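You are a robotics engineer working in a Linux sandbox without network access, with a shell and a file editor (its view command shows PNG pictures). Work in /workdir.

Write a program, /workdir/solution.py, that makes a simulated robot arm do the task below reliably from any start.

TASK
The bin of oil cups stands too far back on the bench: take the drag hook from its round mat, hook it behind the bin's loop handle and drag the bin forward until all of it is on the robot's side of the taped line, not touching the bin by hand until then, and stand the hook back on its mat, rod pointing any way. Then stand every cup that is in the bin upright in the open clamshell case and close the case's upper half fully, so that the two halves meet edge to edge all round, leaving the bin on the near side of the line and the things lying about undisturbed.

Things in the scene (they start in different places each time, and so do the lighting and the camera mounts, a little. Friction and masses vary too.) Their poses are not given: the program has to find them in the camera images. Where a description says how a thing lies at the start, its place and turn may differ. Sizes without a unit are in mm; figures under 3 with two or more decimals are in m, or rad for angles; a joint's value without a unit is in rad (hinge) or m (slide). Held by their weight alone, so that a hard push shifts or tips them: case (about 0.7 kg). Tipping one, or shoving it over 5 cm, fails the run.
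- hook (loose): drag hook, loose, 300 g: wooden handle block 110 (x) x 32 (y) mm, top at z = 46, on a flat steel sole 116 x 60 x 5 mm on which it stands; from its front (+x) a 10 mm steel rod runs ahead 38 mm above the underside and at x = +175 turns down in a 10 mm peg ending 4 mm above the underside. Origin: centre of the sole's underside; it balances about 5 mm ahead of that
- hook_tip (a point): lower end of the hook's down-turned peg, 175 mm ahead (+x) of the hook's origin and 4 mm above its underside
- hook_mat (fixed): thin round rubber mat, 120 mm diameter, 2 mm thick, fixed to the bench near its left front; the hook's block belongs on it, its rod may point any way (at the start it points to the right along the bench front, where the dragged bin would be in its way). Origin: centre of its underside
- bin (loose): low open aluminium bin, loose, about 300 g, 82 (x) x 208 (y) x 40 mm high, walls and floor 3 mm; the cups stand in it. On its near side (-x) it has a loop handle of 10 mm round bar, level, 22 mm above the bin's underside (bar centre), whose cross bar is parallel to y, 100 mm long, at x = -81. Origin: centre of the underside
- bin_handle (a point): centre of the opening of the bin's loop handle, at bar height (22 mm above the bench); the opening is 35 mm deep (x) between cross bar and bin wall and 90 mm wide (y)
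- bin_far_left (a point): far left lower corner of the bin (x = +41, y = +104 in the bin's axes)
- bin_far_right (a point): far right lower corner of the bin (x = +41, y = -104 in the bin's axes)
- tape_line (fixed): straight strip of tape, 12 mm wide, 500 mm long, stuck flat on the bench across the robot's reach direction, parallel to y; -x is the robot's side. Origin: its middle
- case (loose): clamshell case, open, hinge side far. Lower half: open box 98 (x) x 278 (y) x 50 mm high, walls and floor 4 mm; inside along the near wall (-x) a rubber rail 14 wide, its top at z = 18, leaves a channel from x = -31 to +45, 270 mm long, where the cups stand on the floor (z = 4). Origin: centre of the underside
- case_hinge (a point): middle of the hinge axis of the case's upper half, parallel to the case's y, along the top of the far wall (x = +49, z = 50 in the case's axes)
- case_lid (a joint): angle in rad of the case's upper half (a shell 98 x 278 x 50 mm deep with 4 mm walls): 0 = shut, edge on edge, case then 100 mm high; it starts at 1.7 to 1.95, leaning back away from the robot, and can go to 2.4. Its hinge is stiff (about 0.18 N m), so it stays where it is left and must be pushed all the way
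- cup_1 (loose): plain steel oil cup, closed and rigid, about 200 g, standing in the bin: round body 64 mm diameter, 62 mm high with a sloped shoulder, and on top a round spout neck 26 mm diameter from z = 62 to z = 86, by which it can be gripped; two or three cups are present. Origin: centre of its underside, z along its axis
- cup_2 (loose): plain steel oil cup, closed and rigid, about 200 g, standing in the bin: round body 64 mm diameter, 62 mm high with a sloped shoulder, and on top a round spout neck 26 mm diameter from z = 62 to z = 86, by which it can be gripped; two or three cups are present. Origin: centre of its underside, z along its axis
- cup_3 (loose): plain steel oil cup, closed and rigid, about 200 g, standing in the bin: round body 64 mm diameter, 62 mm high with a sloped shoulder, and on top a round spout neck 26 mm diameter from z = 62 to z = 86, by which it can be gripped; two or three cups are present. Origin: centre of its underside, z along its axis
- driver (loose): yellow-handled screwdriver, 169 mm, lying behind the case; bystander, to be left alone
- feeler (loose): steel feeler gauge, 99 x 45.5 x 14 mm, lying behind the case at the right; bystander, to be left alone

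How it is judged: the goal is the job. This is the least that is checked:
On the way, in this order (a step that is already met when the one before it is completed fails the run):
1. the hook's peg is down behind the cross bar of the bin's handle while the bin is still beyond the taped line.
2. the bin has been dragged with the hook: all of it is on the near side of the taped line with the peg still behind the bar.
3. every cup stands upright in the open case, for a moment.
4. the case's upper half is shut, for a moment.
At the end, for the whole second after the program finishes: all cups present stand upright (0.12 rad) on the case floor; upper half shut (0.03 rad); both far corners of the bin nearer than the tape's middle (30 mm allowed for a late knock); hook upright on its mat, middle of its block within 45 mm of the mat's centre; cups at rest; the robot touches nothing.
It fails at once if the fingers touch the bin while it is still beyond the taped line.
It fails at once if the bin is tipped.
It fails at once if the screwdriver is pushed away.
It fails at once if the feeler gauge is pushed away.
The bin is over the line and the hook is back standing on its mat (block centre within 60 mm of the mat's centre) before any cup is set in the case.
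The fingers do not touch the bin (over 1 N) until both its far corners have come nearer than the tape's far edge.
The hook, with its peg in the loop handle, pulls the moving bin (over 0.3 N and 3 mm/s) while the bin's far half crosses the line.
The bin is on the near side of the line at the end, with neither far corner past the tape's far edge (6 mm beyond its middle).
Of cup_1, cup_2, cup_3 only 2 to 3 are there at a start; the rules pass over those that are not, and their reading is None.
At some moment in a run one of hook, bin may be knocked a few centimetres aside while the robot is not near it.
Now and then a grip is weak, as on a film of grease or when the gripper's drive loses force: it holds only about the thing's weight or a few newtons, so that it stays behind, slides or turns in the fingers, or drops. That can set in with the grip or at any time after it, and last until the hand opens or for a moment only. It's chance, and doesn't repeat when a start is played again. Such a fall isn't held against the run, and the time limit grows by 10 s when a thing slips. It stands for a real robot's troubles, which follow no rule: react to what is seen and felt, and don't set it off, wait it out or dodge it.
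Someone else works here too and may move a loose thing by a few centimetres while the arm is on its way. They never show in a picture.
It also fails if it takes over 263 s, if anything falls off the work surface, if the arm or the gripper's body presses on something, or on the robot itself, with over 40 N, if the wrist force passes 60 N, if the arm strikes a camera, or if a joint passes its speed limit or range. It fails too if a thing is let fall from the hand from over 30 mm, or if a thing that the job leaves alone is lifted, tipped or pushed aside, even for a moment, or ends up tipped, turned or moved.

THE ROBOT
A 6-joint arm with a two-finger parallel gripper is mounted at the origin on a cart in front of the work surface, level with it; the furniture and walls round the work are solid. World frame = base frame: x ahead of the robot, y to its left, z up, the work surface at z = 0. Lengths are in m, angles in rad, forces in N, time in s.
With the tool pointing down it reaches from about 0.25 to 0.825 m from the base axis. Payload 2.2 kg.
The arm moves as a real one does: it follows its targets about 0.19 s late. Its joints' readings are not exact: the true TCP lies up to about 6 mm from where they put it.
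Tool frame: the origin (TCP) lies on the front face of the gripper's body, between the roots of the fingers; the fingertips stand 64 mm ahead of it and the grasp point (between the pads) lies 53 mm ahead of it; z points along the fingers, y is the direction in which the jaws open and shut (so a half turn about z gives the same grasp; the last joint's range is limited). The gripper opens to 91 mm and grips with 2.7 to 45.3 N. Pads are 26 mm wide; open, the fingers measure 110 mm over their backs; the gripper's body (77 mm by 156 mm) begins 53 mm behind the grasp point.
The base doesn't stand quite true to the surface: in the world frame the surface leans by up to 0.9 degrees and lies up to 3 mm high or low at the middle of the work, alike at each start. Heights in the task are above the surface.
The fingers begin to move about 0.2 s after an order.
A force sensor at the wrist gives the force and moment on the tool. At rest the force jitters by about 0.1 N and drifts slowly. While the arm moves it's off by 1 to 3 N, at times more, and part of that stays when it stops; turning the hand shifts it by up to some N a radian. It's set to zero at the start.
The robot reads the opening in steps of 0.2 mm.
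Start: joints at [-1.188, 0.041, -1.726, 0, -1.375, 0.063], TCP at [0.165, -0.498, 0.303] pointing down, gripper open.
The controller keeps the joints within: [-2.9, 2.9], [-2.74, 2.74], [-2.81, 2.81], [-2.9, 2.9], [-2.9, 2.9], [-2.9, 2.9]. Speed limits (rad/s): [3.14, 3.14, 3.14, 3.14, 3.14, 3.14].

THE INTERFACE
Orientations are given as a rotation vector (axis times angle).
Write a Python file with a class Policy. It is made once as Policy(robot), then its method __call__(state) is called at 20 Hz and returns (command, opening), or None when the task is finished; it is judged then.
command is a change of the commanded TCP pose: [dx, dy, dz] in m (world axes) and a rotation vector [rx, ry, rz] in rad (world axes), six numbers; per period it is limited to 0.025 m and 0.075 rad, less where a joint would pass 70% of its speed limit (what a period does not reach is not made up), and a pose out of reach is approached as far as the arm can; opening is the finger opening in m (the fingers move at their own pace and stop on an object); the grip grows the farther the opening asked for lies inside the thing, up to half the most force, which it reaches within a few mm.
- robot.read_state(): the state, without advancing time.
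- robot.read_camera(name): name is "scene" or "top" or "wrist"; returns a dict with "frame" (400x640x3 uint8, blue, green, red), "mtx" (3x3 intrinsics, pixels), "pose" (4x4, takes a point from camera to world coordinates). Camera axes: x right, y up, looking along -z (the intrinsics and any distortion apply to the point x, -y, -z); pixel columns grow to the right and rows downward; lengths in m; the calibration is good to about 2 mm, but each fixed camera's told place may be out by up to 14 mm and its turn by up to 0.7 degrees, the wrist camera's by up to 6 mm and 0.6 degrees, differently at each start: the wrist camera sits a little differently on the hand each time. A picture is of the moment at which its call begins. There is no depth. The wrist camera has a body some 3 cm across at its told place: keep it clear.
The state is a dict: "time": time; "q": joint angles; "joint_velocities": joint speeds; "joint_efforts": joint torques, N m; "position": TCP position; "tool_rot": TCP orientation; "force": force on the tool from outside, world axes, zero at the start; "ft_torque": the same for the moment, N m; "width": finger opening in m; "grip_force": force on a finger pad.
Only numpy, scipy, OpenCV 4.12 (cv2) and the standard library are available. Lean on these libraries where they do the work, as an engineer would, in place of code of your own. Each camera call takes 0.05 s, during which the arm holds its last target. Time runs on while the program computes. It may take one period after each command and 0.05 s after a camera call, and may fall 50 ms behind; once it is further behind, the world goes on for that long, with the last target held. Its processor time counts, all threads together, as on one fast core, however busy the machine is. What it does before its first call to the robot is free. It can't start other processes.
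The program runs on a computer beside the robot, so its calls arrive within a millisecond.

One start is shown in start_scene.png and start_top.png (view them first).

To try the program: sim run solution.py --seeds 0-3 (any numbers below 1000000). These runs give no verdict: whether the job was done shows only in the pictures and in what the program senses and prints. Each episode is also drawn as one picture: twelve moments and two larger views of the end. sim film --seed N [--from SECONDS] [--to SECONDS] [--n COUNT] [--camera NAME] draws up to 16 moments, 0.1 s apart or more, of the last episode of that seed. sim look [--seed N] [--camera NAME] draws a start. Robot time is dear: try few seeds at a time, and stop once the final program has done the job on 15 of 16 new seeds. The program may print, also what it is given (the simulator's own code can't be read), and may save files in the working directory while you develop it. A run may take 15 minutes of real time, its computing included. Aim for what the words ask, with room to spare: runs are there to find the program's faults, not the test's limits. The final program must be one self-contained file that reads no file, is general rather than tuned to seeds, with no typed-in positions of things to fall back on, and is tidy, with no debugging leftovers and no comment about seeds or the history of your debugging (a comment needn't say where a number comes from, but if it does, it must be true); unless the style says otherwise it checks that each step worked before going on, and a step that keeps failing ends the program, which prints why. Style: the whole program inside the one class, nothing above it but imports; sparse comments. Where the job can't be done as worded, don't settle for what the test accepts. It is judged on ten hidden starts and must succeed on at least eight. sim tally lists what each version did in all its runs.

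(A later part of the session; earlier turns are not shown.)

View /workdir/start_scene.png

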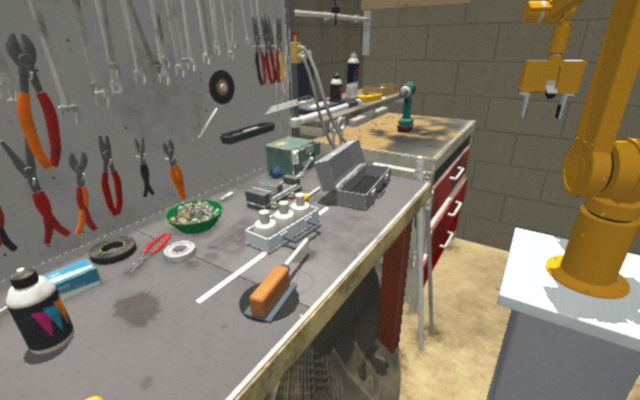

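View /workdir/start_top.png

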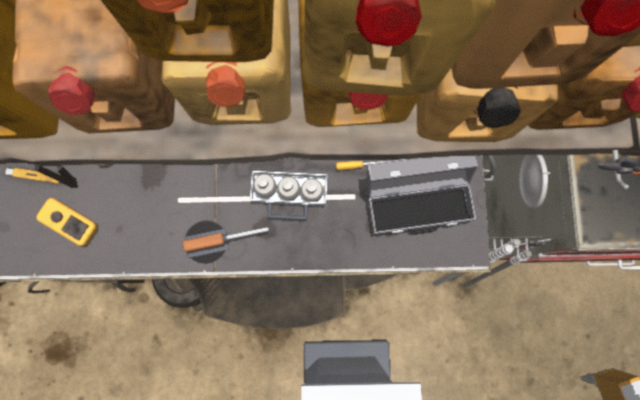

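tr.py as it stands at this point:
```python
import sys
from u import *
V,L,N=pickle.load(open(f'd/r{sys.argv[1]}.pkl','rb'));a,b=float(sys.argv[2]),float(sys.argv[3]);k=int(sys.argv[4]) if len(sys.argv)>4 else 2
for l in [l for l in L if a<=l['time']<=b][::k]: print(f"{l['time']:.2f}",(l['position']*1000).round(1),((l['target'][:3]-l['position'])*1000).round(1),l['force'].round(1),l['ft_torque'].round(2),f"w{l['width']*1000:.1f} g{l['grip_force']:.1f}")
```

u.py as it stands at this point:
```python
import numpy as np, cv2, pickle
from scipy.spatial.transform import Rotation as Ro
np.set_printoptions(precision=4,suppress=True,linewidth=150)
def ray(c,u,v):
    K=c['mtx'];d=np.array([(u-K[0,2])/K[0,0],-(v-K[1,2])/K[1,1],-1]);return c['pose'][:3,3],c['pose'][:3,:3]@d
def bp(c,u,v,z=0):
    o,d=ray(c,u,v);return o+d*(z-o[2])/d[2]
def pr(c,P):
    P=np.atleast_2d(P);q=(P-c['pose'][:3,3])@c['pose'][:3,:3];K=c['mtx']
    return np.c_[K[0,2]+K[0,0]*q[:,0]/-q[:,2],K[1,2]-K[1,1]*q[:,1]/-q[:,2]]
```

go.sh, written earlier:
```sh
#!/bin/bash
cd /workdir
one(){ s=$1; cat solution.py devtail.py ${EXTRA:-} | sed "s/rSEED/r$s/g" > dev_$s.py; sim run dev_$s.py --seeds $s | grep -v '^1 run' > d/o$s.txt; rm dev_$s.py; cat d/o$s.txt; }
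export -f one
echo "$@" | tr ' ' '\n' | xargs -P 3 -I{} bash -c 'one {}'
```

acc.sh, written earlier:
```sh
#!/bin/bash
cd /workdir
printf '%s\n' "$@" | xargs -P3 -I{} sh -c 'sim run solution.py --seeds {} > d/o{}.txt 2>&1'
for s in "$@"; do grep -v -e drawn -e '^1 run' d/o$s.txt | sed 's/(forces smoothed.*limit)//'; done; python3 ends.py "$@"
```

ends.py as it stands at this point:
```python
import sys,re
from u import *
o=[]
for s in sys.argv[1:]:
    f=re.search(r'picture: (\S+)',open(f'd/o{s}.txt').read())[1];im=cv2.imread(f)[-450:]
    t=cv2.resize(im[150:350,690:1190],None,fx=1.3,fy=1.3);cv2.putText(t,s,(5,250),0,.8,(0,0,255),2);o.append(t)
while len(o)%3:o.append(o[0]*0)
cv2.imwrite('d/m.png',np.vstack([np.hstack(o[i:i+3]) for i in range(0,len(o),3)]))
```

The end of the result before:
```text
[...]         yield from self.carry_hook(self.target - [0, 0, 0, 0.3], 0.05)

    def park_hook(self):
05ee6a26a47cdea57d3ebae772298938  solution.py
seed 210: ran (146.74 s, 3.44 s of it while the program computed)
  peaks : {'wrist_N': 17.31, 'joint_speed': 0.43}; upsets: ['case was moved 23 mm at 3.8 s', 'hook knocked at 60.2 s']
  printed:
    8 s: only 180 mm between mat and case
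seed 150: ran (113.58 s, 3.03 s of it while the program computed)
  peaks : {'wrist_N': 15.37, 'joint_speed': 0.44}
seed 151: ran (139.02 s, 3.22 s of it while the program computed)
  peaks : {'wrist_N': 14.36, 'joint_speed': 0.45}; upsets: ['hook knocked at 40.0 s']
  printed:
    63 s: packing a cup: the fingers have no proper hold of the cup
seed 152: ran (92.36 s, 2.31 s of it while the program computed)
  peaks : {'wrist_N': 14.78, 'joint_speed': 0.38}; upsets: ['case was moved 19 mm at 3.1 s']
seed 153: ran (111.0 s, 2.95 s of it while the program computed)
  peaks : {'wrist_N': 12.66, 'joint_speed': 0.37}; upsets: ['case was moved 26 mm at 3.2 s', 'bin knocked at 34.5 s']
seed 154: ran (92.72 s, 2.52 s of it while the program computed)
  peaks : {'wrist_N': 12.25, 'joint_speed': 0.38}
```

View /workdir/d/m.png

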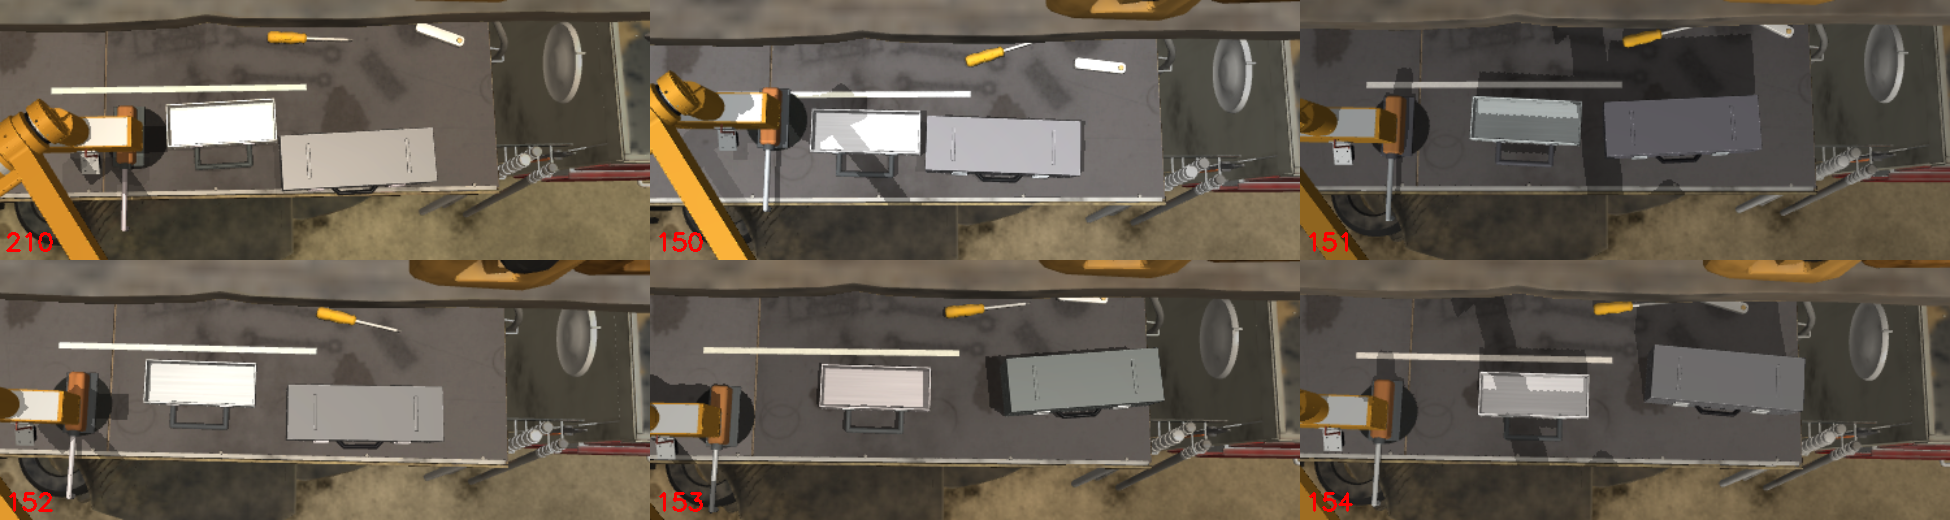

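```bash
cd /workdir; ./acc.sh 155 156 157 158 159 160
```

View /workdir/d/m.png

```text
seed 155: ran (106.47 s, 2.37 s of it while the program computed)
  peaks : {'wrist_N': 14.2, 'joint_speed': 0.43}
  printed:
    15 s: bringing the bin forward: the grip has gone weak
seed 156: ran (145.56 s, 3.11 s of it while the program computed)
  peaks : {'wrist_N': 15.06, 'joint_speed': 0.36}; upsets: ['case was moved 20 mm at 85.1 s']
  printed:
    33 s: the bin does not follow the hook
seed 157: ran (110.89 s, 2.59 s of it while the program computed)
  peaks : {'wrist_N': 15.14, 'joint_speed': 0.38}; upsets: ['case was moved 33 mm at 3.1 s', 'hook knocked at 44.1 s']
  printed:
    33 s: the bin does not follow the hook
seed 158: ran (127.22 s, 3.62 s of it while the program computed)
  peaks : {'wrist_N': 13.61, 'joint_speed': 0.4}; upsets: ['case was moved 27 mm at 3.3 s', 'hook knocked at 39.3 s']
  printed:
    84 s: packing a cup: the grip has gone weak
seed 159: ran (122.17 s, 2.97 s of it while the program computed)
  peaks : {'wrist_N': 16.16, 'joint_speed': 0.44}; upsets: ['case was moved 19 mm at 3.3 s', 'bin knocked at 34.1 s']
  printed:
    38 s: the bin does not follow the hook
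seed 160: ran (105.82 s, 3.08 s of it while the program computed)
  peaks : {'wrist_N': 12.05, 'joint_speed': 0.38}; upsets: ['case was moved 26 mm at 45.9 s']
```

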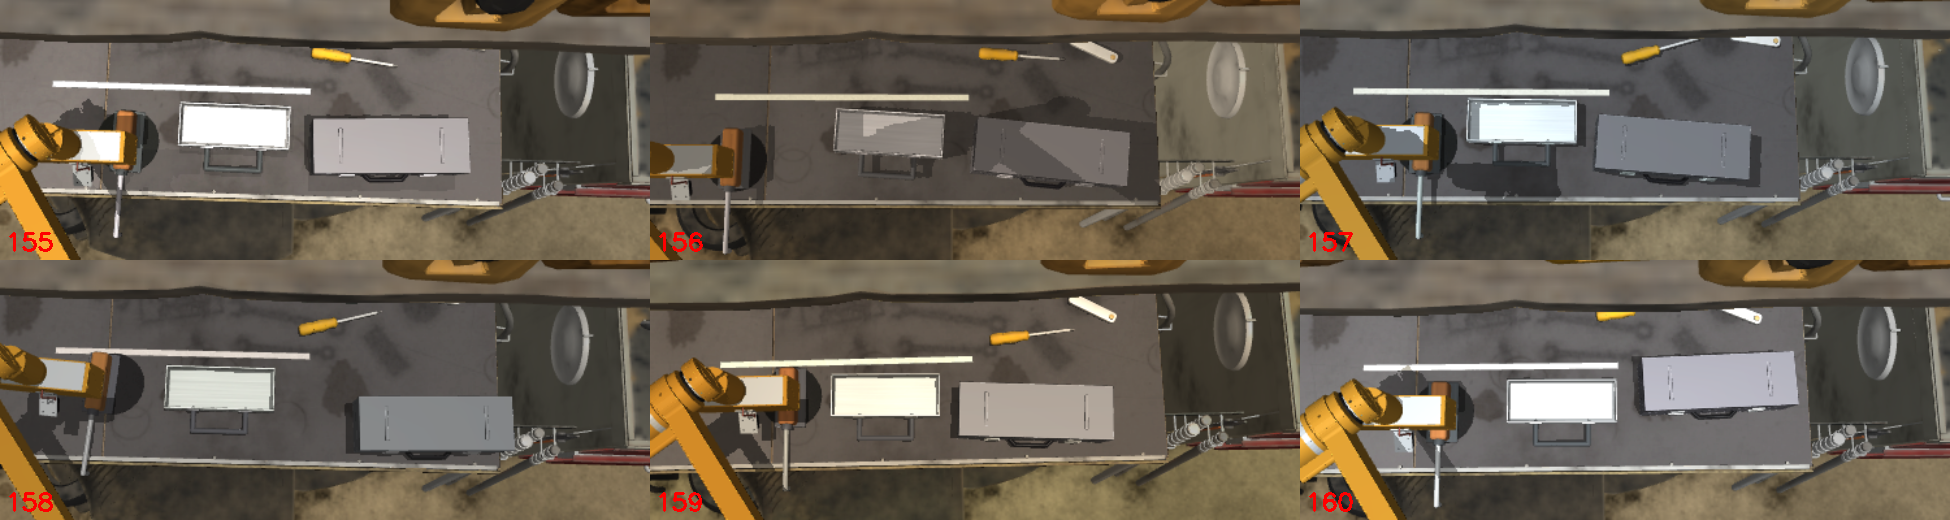

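```bash
cd /workdir; cat > st1.py <<'E'

class Policy(Policy):
    def track_bin(self,g,r):
        ok=super().track_bin(g,r); print(f"{self.state['time']:.1f} track",ok,self.bin[[0,1,3]],'guess',g[[0,1,3]],'over',round(self.overhang(),4),f'twist {self.twist:.3f}',self.state['force'].round(1),self.state['ft_torque'].round(2),'peg',self.local(self.bin, self.world(self.held_hook(), [self.PEG, 0, 0]))[:2]); return ok
    def next_pull(self,*a):
        r=super().next_pull(*a); print('   pull',a,r[0],round(r[1],3)); return r
    def unhook(self):
        raise self.Stop('probe'); yield
E
EXTRA=st1.py ./go.sh 156 157 >/dev/null; cat d/o156.txt d/o157.txt; python3 tr.py 156 29.5 33.5 3
```

```text
seed 156: ran (29.18 s, 1.83 s of it while the program computed)
  peaks (forces smoothed over 0.04 s; joint_speed as a share of its limit): {'wrist_N': 6.69, 'joint_speed': 0.36}
  printed:
    16.3 track True [ 0.7019  0.1445 -0.0732] guess [ 0.7019  0.1445 -0.0732] over 0.0918 twist 0.000 [-0.4  0.2 -3.2] [ 0.04 -0.    0.  ] peg [-0.1816  0.1224]
       pull () [-0.023  -0.0005  0.    ] 0.003
    18.8 track True [ 0.7019  0.1445 -0.0732] guess [ 0.7019  0.1445 -0.0732] over 0.0918 twist -0.007 [-0.2  0.2 -2.8] [ 0.05 -0.    0.01] peg [-0.0611  0.0027]
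       pull () [-0.023  -0.0005  0.    ] 0.003
       pull (0.002743081619475916,) [-0.023  -0.0005  0.    ] 0.003
    22.6 track True [ 0.6891  0.1465 -0.0769] guess [ 0.679   0.1452 -0.0569] over 0.0795 twist 0.022 [ 5.4 -0.2 -3. ] [ 0.04 -1.14  0.93] peg [-0.0774  0.0004]
       pull (0.00035662607333926595,) [-0.0256 -0.001   0.    ] 0.001
    23.6 track True [ 0.6637  0.1468 -0.0581] guess [ 0.6637  0.1468 -0.0581] over 0.0522 twist 0.024 [ 5.2  0.  -3.1] [ 0.05 -1.14  0.94] peg [-0.0771  0.0005]
       pull (0.000517515642906225,) [-0.0255 -0.0013  0.    ] 0.002
    24.8 track True [ 0.6382  0.1467 -0.0399] guess [ 0.6382  0.1467 -0.0399] over 0.0249 twist 0.021 [ 5.3 -0.  -3.2] [ 0.07 -1.16  0.95] peg [-0.0775  0.0006]
       pull (0.0005648209532040176,) [-0.0255 -0.0018  0.    ] 0.002
    26.1 track True [ 0.6148  0.1462 -0.0213] guess [ 0.6128  0.1462 -0.0213] over -0.0005 twist 0.022 [ 5.5  0.2 -3.1] [ 0.09 -1.15  0.95] peg [-0.0795  0.0007]
       pull (0.000698420819065203,) [-0.0275 -0.0026  0.    ] 0.002
    27.4 track True [ 0.5854  0.145  -0.0012] guess [ 0.5874  0.145  -0.0012] over -0.032 twist 0.025 [ 5.6  0.2 -3.1] [ 0.1  -1.17  0.95] peg [-0.077  0.001]
    Stopped at 28 s: probe
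seed 156 drawn, picture: /workdir/pics/film_114_156.png
seed 157: ran (32.2 s, 2.1 s of it while the program computed)
  peaks (forces smoothed over 0.04 s; joint_speed as a share of its limit): {'wrist_N': 5.34, 'joint_speed': 0.38}; upsets: ['case was moved 33 mm at 3.3 s']
  printed:
    16.6 track True [ 0.7146  0.1138 -0.0581] guess [ 0.7146  0.1138 -0.0581] over 0.1011 twist 0.000 [-1.   0.6 -2.8] [ 0.01 -0.02  0.02] peg [-0.0823  0.0912]
       pull () [-0.0028  0.039   0.    ] 0.035
    18.3 track True [ 0.7146  0.1138 -0.0581] guess [ 0.7146  0.1138 -0.0581] over 0.1011 twist 0.001 [-1.   0.6 -3.1] [ 0.   -0.03  0.02] peg [-0.0598  0.03  ]
       pull () [-0.0028  0.039   0.    ] 0.035
       pull (0.0301840063285288,) [-0.0027  0.0377  0.    ] 0.035
    22.5 track True [ 0.705   0.134  -0.2105] guess [ 0.7043  0.1403 -0.2305] over 0.1064 twist 0.000 [ 0.4 -2.3 -2.6] [-0.58 -0.29  0.17] peg [-0.0734  0.0372]
       pull (0.037185702193179036,) [-0.0182  0.0186  0.    ] 0.033
    23.7 track True [ 0.6857  0.1513 -0.2516] guess [ 0.6857  0.1513 -0.2316] over 0.0911 twist 0.000 [ 2.2 -1.1 -2.9] [-0.39 -0.62  0.53] peg [-0.0742  0.0357]
       pull (0.035655853498121406,) [-0.0205  0.0048  0.    ] 0.029
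    24.6 track True [ 0.6677  0.161  -0.2052] guess [ 0.6673  0.159  -0.2052] over 0.0689 twist 0.005 [ 2.6 -0.5 -2.6] [-0.25 -0.67  0.59] peg [-0.073   0.0339]
       pull (0.03394190846099919,) [-0.0211 -0.002   0.    ] 0.026
    25.8 track True [ 0.6495  0.1655 -0.1149] guess [ 0.6493  0.1636 -0.1349] over 0.0421 twist 0.000 [ 2.8  0.3 -2.6] [-0.22 -0.73  0.63] peg [-0.0727  0.0334]
       pull (0.03341061379310977,) [-0.0209 -0.0029  0.    ] 0.023
    27.8 track True [ 0.6305  0.1689 -0.0528] guess [ 0.6304  0.1669 -0.0528] over 0.0169 twist 0.001 [ 2.4  0.4 -3.1] [ 0.   -0.67  0.56] peg [-0.0718  0.0213]
       pull (0.021333633528248862,) [-0.0209 -0.0031  0.    ] 0.015
    29.1 track True [0.6103 0.171  0.0322] guess [ 0.6103  0.169  -0.0078] over -0.0072 twist 0.010 [ 2.7  0.7 -3.2] [-0.02 -0.7   0.59] peg [-0.069   0.0224]
       pull (0.022395565389562437,) [-0.0201  0.008   0.    ] 0.015
    30.4 track True [0.5878 0.1773 0.0088] guess [0.5898 0.1773 0.0088] over -0.032 twist 0.005 [ 2.6 -0.2 -2.7] [-0.27 -0.68  0.52] peg [-0.068   0.0223]
    Stopped at 31 s: probe
seed 157 drawn, picture: /workdir/pics/film_113_157.png
```

```bash
cd /workdir; sim film --seed 159 --from 24 --to 39 --n 16 --camera top; f=$(ls -t pics/part_*_159.png | head -1); python3 -c "
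from u import *
im=cv2.imread('$f');T=[cv2.resize(im[r*225:(r+1)*225,c*300:(c+1)*300][80:160,40:200],None,fx=3,fy=3,interpolation=cv2.INTER_CUBIC) for r in range(4) for c in range(4)]
cv2.imwrite('d/m.png',np.vstack([np.hstack(T[i:i+4]) for i in range(0,16,4)]))"; EXTRA=st1.py ./go.sh 159
```

View /workdir/d/m.png

```text
picture: /workdir/pics/part_5_159.png
seed 159: ran (34.63 s, 1.93 s of it while the program computed)
  peaks (forces smoothed over 0.04 s; joint_speed as a share of its limit): {'wrist_N': 5.93, 'joint_speed': 0.38}; upsets: ['case was moved 19 mm at 3.4 s']
  printed:
    16.2 track True [0.7145 0.1091 0.0714] guess [0.7145 0.1091 0.0714] over 0.1085 twist 0.000 [ 0.8 -0.6 -3.4] [ 0.04 -0.04  0.03] peg [-0.1051  0.0896]
       pull () [-0.0026  0.0335  0.    ] 0.033
    17.6 track True [0.7145 0.1091 0.0714] guess [0.7145 0.1091 0.0714] over 0.1085 twist 0.000 [ 0.8 -0.2 -3. ] [ 0.03 -0.03  0.02] peg [-0.06  0.03]
       pull () [-0.0026  0.0335  0.    ] 0.033
       pull (0.030246541288454398,) [-0.0026  0.0335  0.    ] 0.033
    21.6 track True [ 0.7078  0.1207 -0.0362] guess [ 0.7062  0.1308 -0.0962] over 0.1007 twist 0.000 [ 1.9 -4.  -2.9] [-0.76 -0.29  0.08] peg [-0.0727  0.044 ]
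       pull (0.04398922032766265,) [-0.0029  0.0353  0.    ] 0.035
    23.3 track True [ 0.6955  0.1437 -0.2197] guess [ 0.6979  0.1452 -0.1997] over 0.1065 twist 0.008 [ 2.6 -4.8 -2.1] [-1.02 -0.48  0.25] peg [-0.0718  0.0446]
       pull (0.044618904238313106,) [-0.0209  0.0142  0.    ] 0.035
    24.5 track True [ 0.6776  0.1601 -0.2091] guess [ 0.6752  0.1586 -0.2091] over 0.0878 twist 0.016 [ 5.  -2.9 -2.4] [-0.53 -0.88  0.77] peg [-0.0724  0.0429]
       pull (0.042877882621050085,) [-0.0259 -0.0008  0.    ] 0.03
    26.8 track True [ 0.6575  0.1665 -0.1439] guess [ 0.6552  0.1648 -0.1239] over 0.0616 twist 0.000 [ 5.2 -1.8 -2.9] [-0.23 -0.92  0.79] peg [-0.0773  0.0267]
       pull (0.02672354542346231,) [-0.02   -0.0026  0.    ] 0.02
    28.2 track True [ 0.6393  0.1698 -0.067 ] guess [ 0.6391  0.1678 -0.087 ] over 0.0358 twist 0.000 [ 5.5 -0.9 -2.4] [-0.17 -0.99  0.84] peg [-0.0763  0.0266]
       pull (0.026600382685566994,) [-0.0198 -0.0034  0.    ] 0.017
    29.5 track True [0.6224 0.1719 0.0232] guess [ 0.6204  0.1699 -0.0168] over 0.0122 twist 0.000 [ 5.7 -0.7 -2.4] [-0.16 -1.03  0.86] peg [-0.0767  0.0279]
       pull (0.027864563872572065,) [-0.0215  0.      0.    ] 0.014
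    31.5 track True [0.6071 0.1736 0.0434] guess [0.6011 0.1734 0.0434] over -0.001 twist 0.000 [ 5.4 -0.4 -3.2] [ 0.01 -0.96  0.8 ] peg [-0.078   0.0143]
       pull (0.01431608267901091,) [-0.0262  0.0084  0.    ] 0.007
    32.8 track True [0.5788 0.1794 0.0264] guess [0.5808 0.1794 0.0064] over -0.031 twist 0.000 [ 5.6 -1.5 -2.9] [-0.24 -0.99  0.77] peg [-0.076   0.0156]
    Stopped at 33 s: probe
seed 159 drawn, picture: /workdir/pics/film_115_159.png
```

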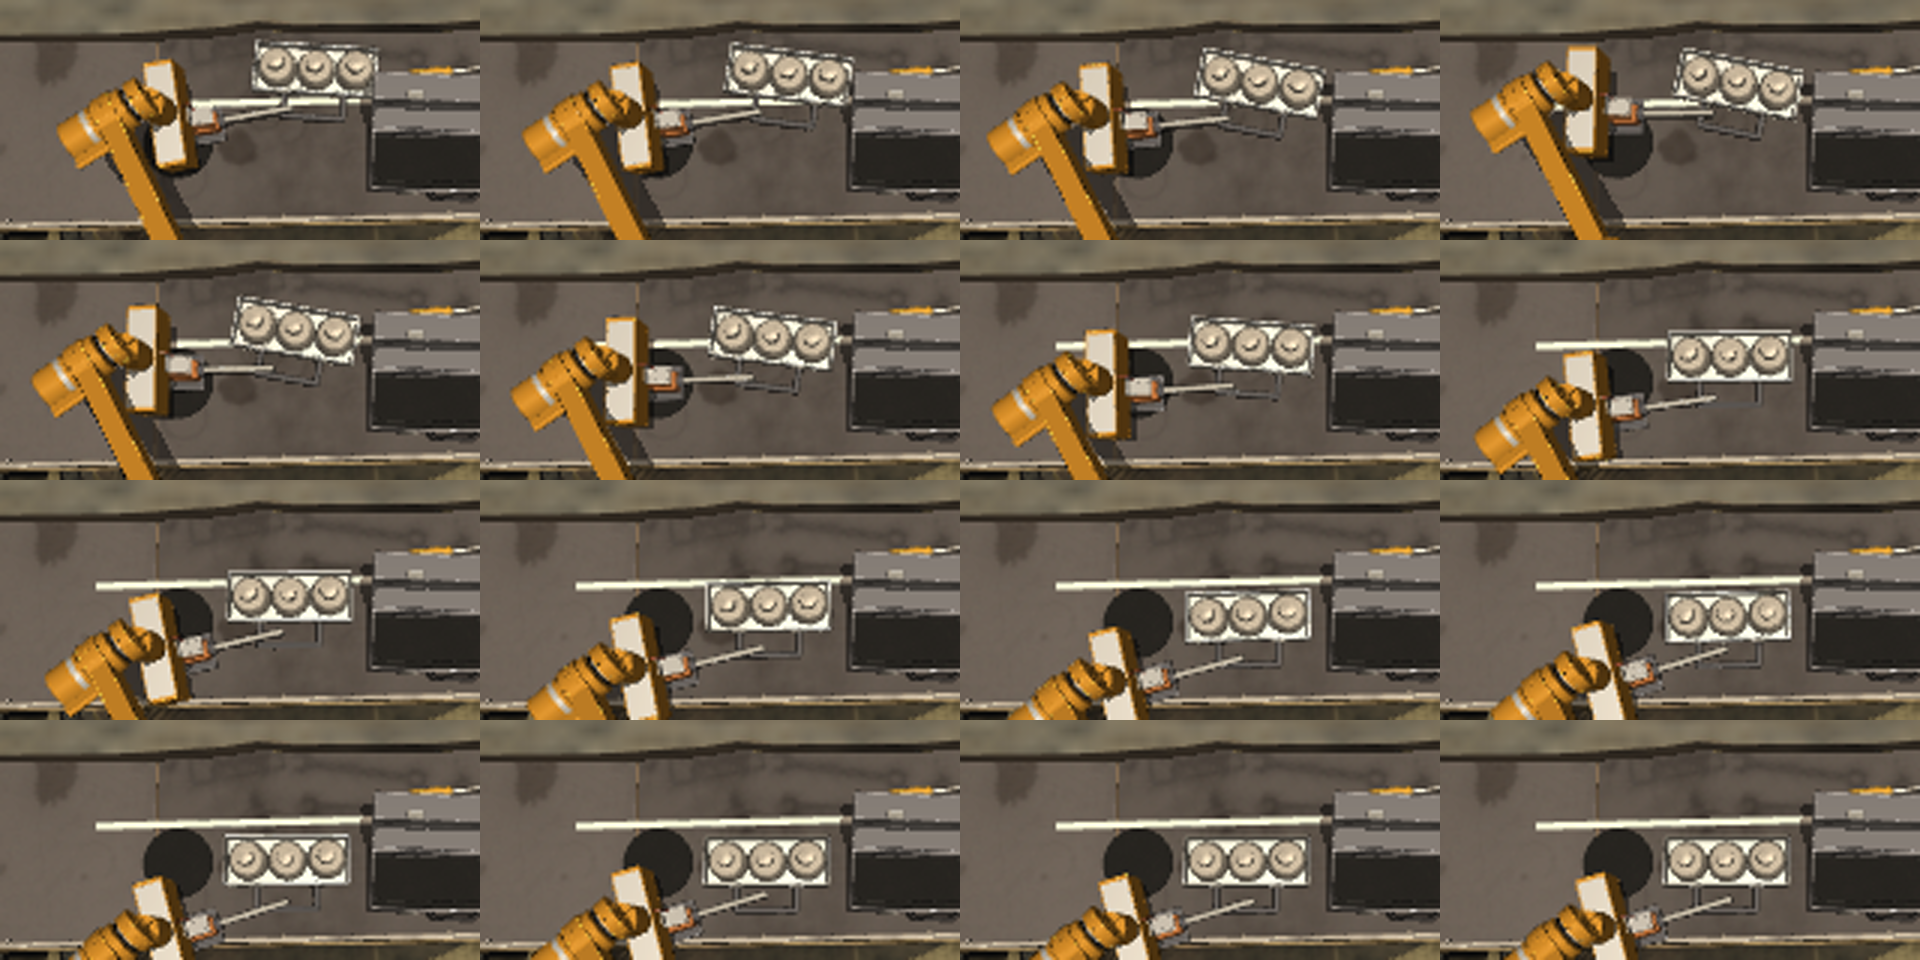

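```bash
cd /workdir; md5sum solution.py; ./acc.sh 161 162 163 164 165; sim tally | tail -25
```

View /workdir/d/m.png

```text
05ee6a26a47cdea57d3ebae772298938  solution.py
seed 161: ran (93.44 s, 2.59 s of it while the program computed)
  peaks : {'wrist_N': 12.96, 'joint_speed': 0.38}; upsets: ['case was moved 34 mm at 3.4 s', 'bin knocked at 28.0 s']
seed 162: ran (177.5 s, 3.1 s of it while the program computed)
  peaks : {'wrist_N': 16.12, 'joint_speed': 0.43}; upsets: ['case was moved 27 mm at 3.3 s']
  printed:
    15 s: bringing the bin forward: the grip has gone weak
    27 s: bringing the bin forward: the grip has gone weak
    60 s: the bin does not follow the hook
    92 s: the bin does not follow the hook
seed 163: ran (93.91 s, 2.66 s of it while the program computed)
  peaks : {'wrist_N': 14.01, 'joint_speed': 0.36}
seed 164: ran (93.49 s, 2.49 s of it while the program computed)
  peaks : {'wrist_N': 13.76, 'joint_speed': 0.43}; upsets: ['bin knocked at 51.1 s']
seed 165: ran (96.67 s, 2.73 s of it while the program computed)
  peaks : {'wrist_N': 14.72, 'joint_speed': 0.44}; upsets: ['bin knocked at 52.9 s']
versions 1-40: 76 runs
version 41, dev_113.py: 1 runs, on seeds 113; peak wrist force 14 N, highest fall 0 mm, largest shift of a thing to be left alone 10 mm
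version 42, solution.py: 12 runs, on seeds 120-131; peak wrist force 15 N, highest fall 0 mm, largest shift of a thing to be left alone 10 mm
version 43, dev_126.py: 1 runs, on seeds 126; peak wrist force 10 N, highest fall 0 mm, largest shift of a thing to be left alone 10 mm
version 44, dev_126.py: 1 runs, on seeds 126; peak wrist force 10 N, highest fall 0 mm, largest shift of a thing to be left alone 10 mm
version 45, dev_211.py: 1 runs, on seeds 211; peak wrist force 8 N, highest fall 0 mm, largest shift of a thing to be left alone 10 mm
version 46, dev_210.py: 1 runs, on seeds 210; peak wrist force 8 N, highest fall 0 mm, largest shift of a thing to be left alone 10 mm
version 47, solution.py: 6 runs, on seeds 140-144,210; peak wrist force 14 N, highest fall 0 mm, largest shift of a thing to be left alone 10 mm
version 48, dev_210.py: 1 runs, on seeds 210; peak wrist force 52 N, highest fall 0 mm, largest shift of a thing to be left alone 10 mm
version 49, solution.py as it stands: 17 runs, on seeds 150-165,210; peak wrist force 17 N, highest fall 0 mm, largest shift of a thing to be left alone 10 mm
version 50, dev_156.py: 1 runs, on seeds 156; peak wrist force 7 N, highest fall 0 mm, largest shift of a thing to be left alone 10 mm
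version 51, dev_157.py: 1 runs, on seeds 157; peak wrist force 5 N, highest fall 0 mm, largest shift of a thing to be left alone 10 mm
version 52, dev_159.py: 1 runs, on seeds 159; peak wrist force 6 N, highest fall 0 mm, largest shift of a thing to be left alone 10 mm
```

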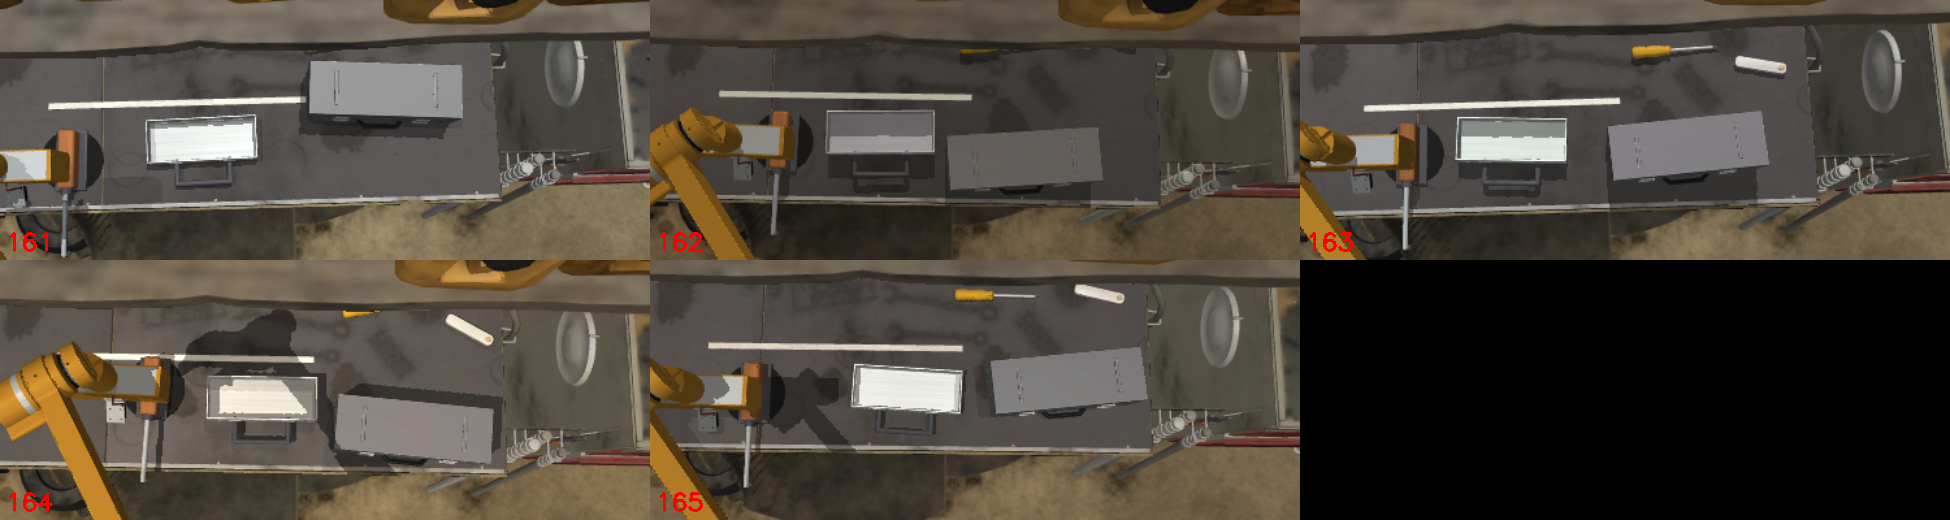

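```bash
cd /workdir; python3 - <<'E'
from u import *
import re
T=[]
for s in range(150,166):
    if s in (156,157,159): continue
    f=re.search(r'picture: (\S+)',open(f'd/o{s}.txt').read())[1];im=cv2.imread(f)[450:675,900:1200]
    t=cv2.resize(im[70:170,80:230],None,fx=2.6,fy=2.6,interpolation=cv2.INTER_CUBIC);cv2.putText(t,str(s),(5,20),0,.7,(0,0,255),2);T.append(t)
while len(T)%5:T.append(T[0]*0)
cv2.imwrite('d/m.png',np.vstack([np.hstack(T[i:i+5]) for i in range(0,len(T),5)]))
E
grep -n -i -E "seed|open\(|debug|note\(|TODO" solution.py; grep -n -E "^[^ ]" solution.py; grep -n "print(" solution.py; python3 -m pyflakes solution.py 2>&1 | head; md5sum solution.py; wc -l solution.py
```

View /workdir/d/m.png

```text
1:from itertools import product
3:import cv2
4:import numpy as np
5:from scipy.optimize import least_squares
6:from scipy.spatial.transform import Rotation
9:class Policy:
55:            print(f'Stopped at {state["time"]:.0f} s: {why}')
84:        print(f'{self.state["time"]:.0f} s: {trouble}')
05ee6a26a47cdea57d3ebae772298938  solution.py
905 solution.py
```

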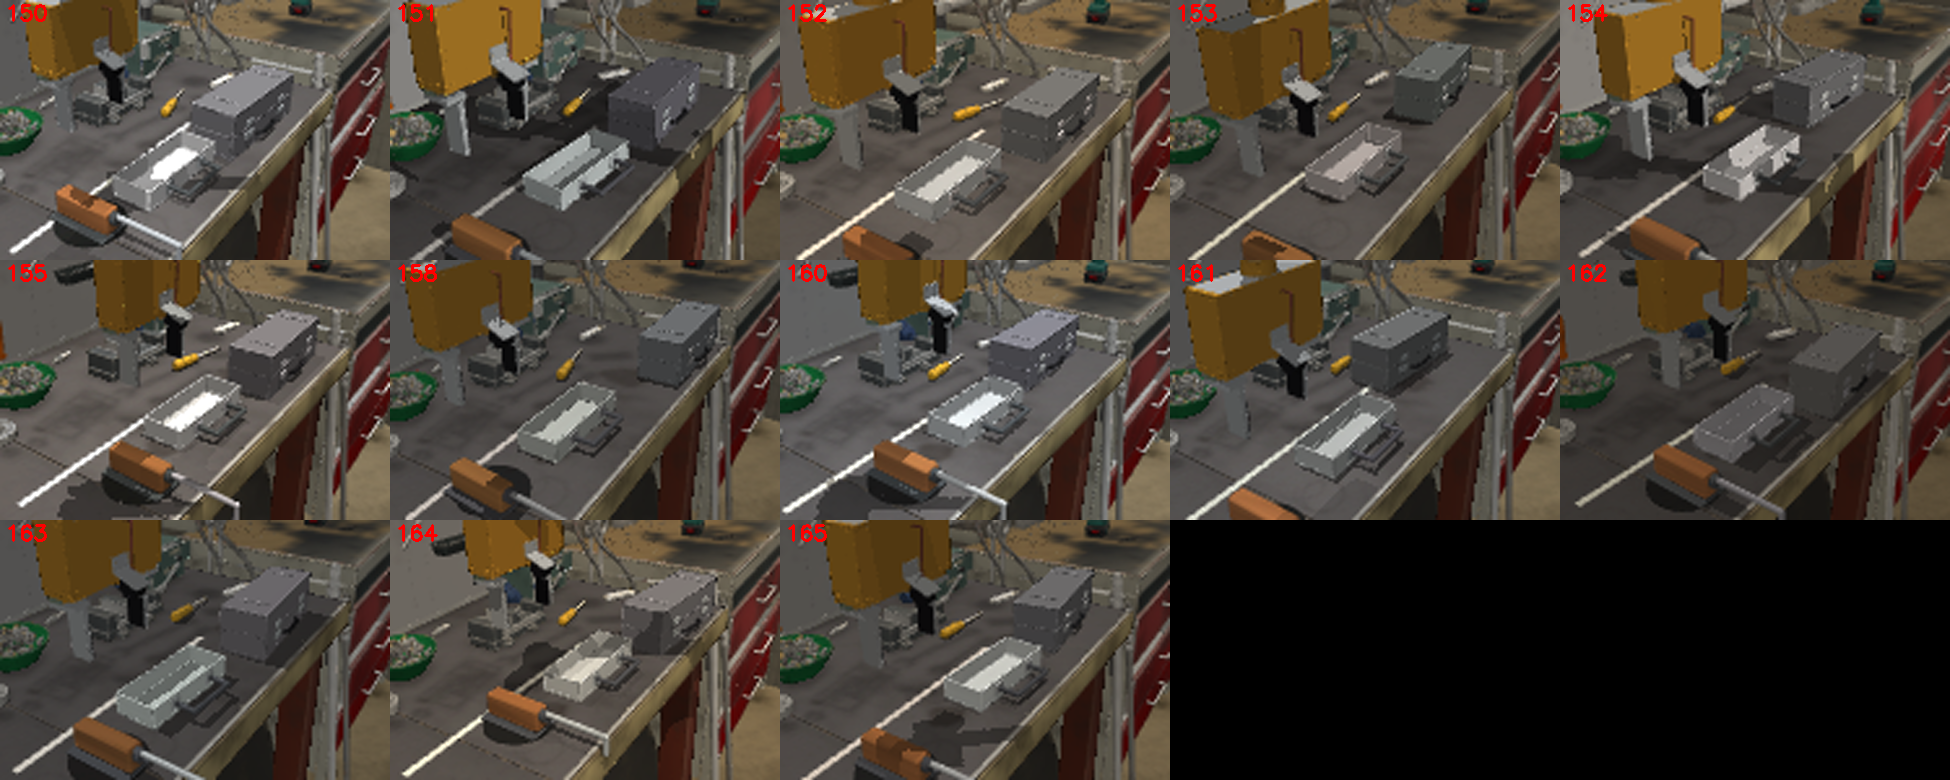

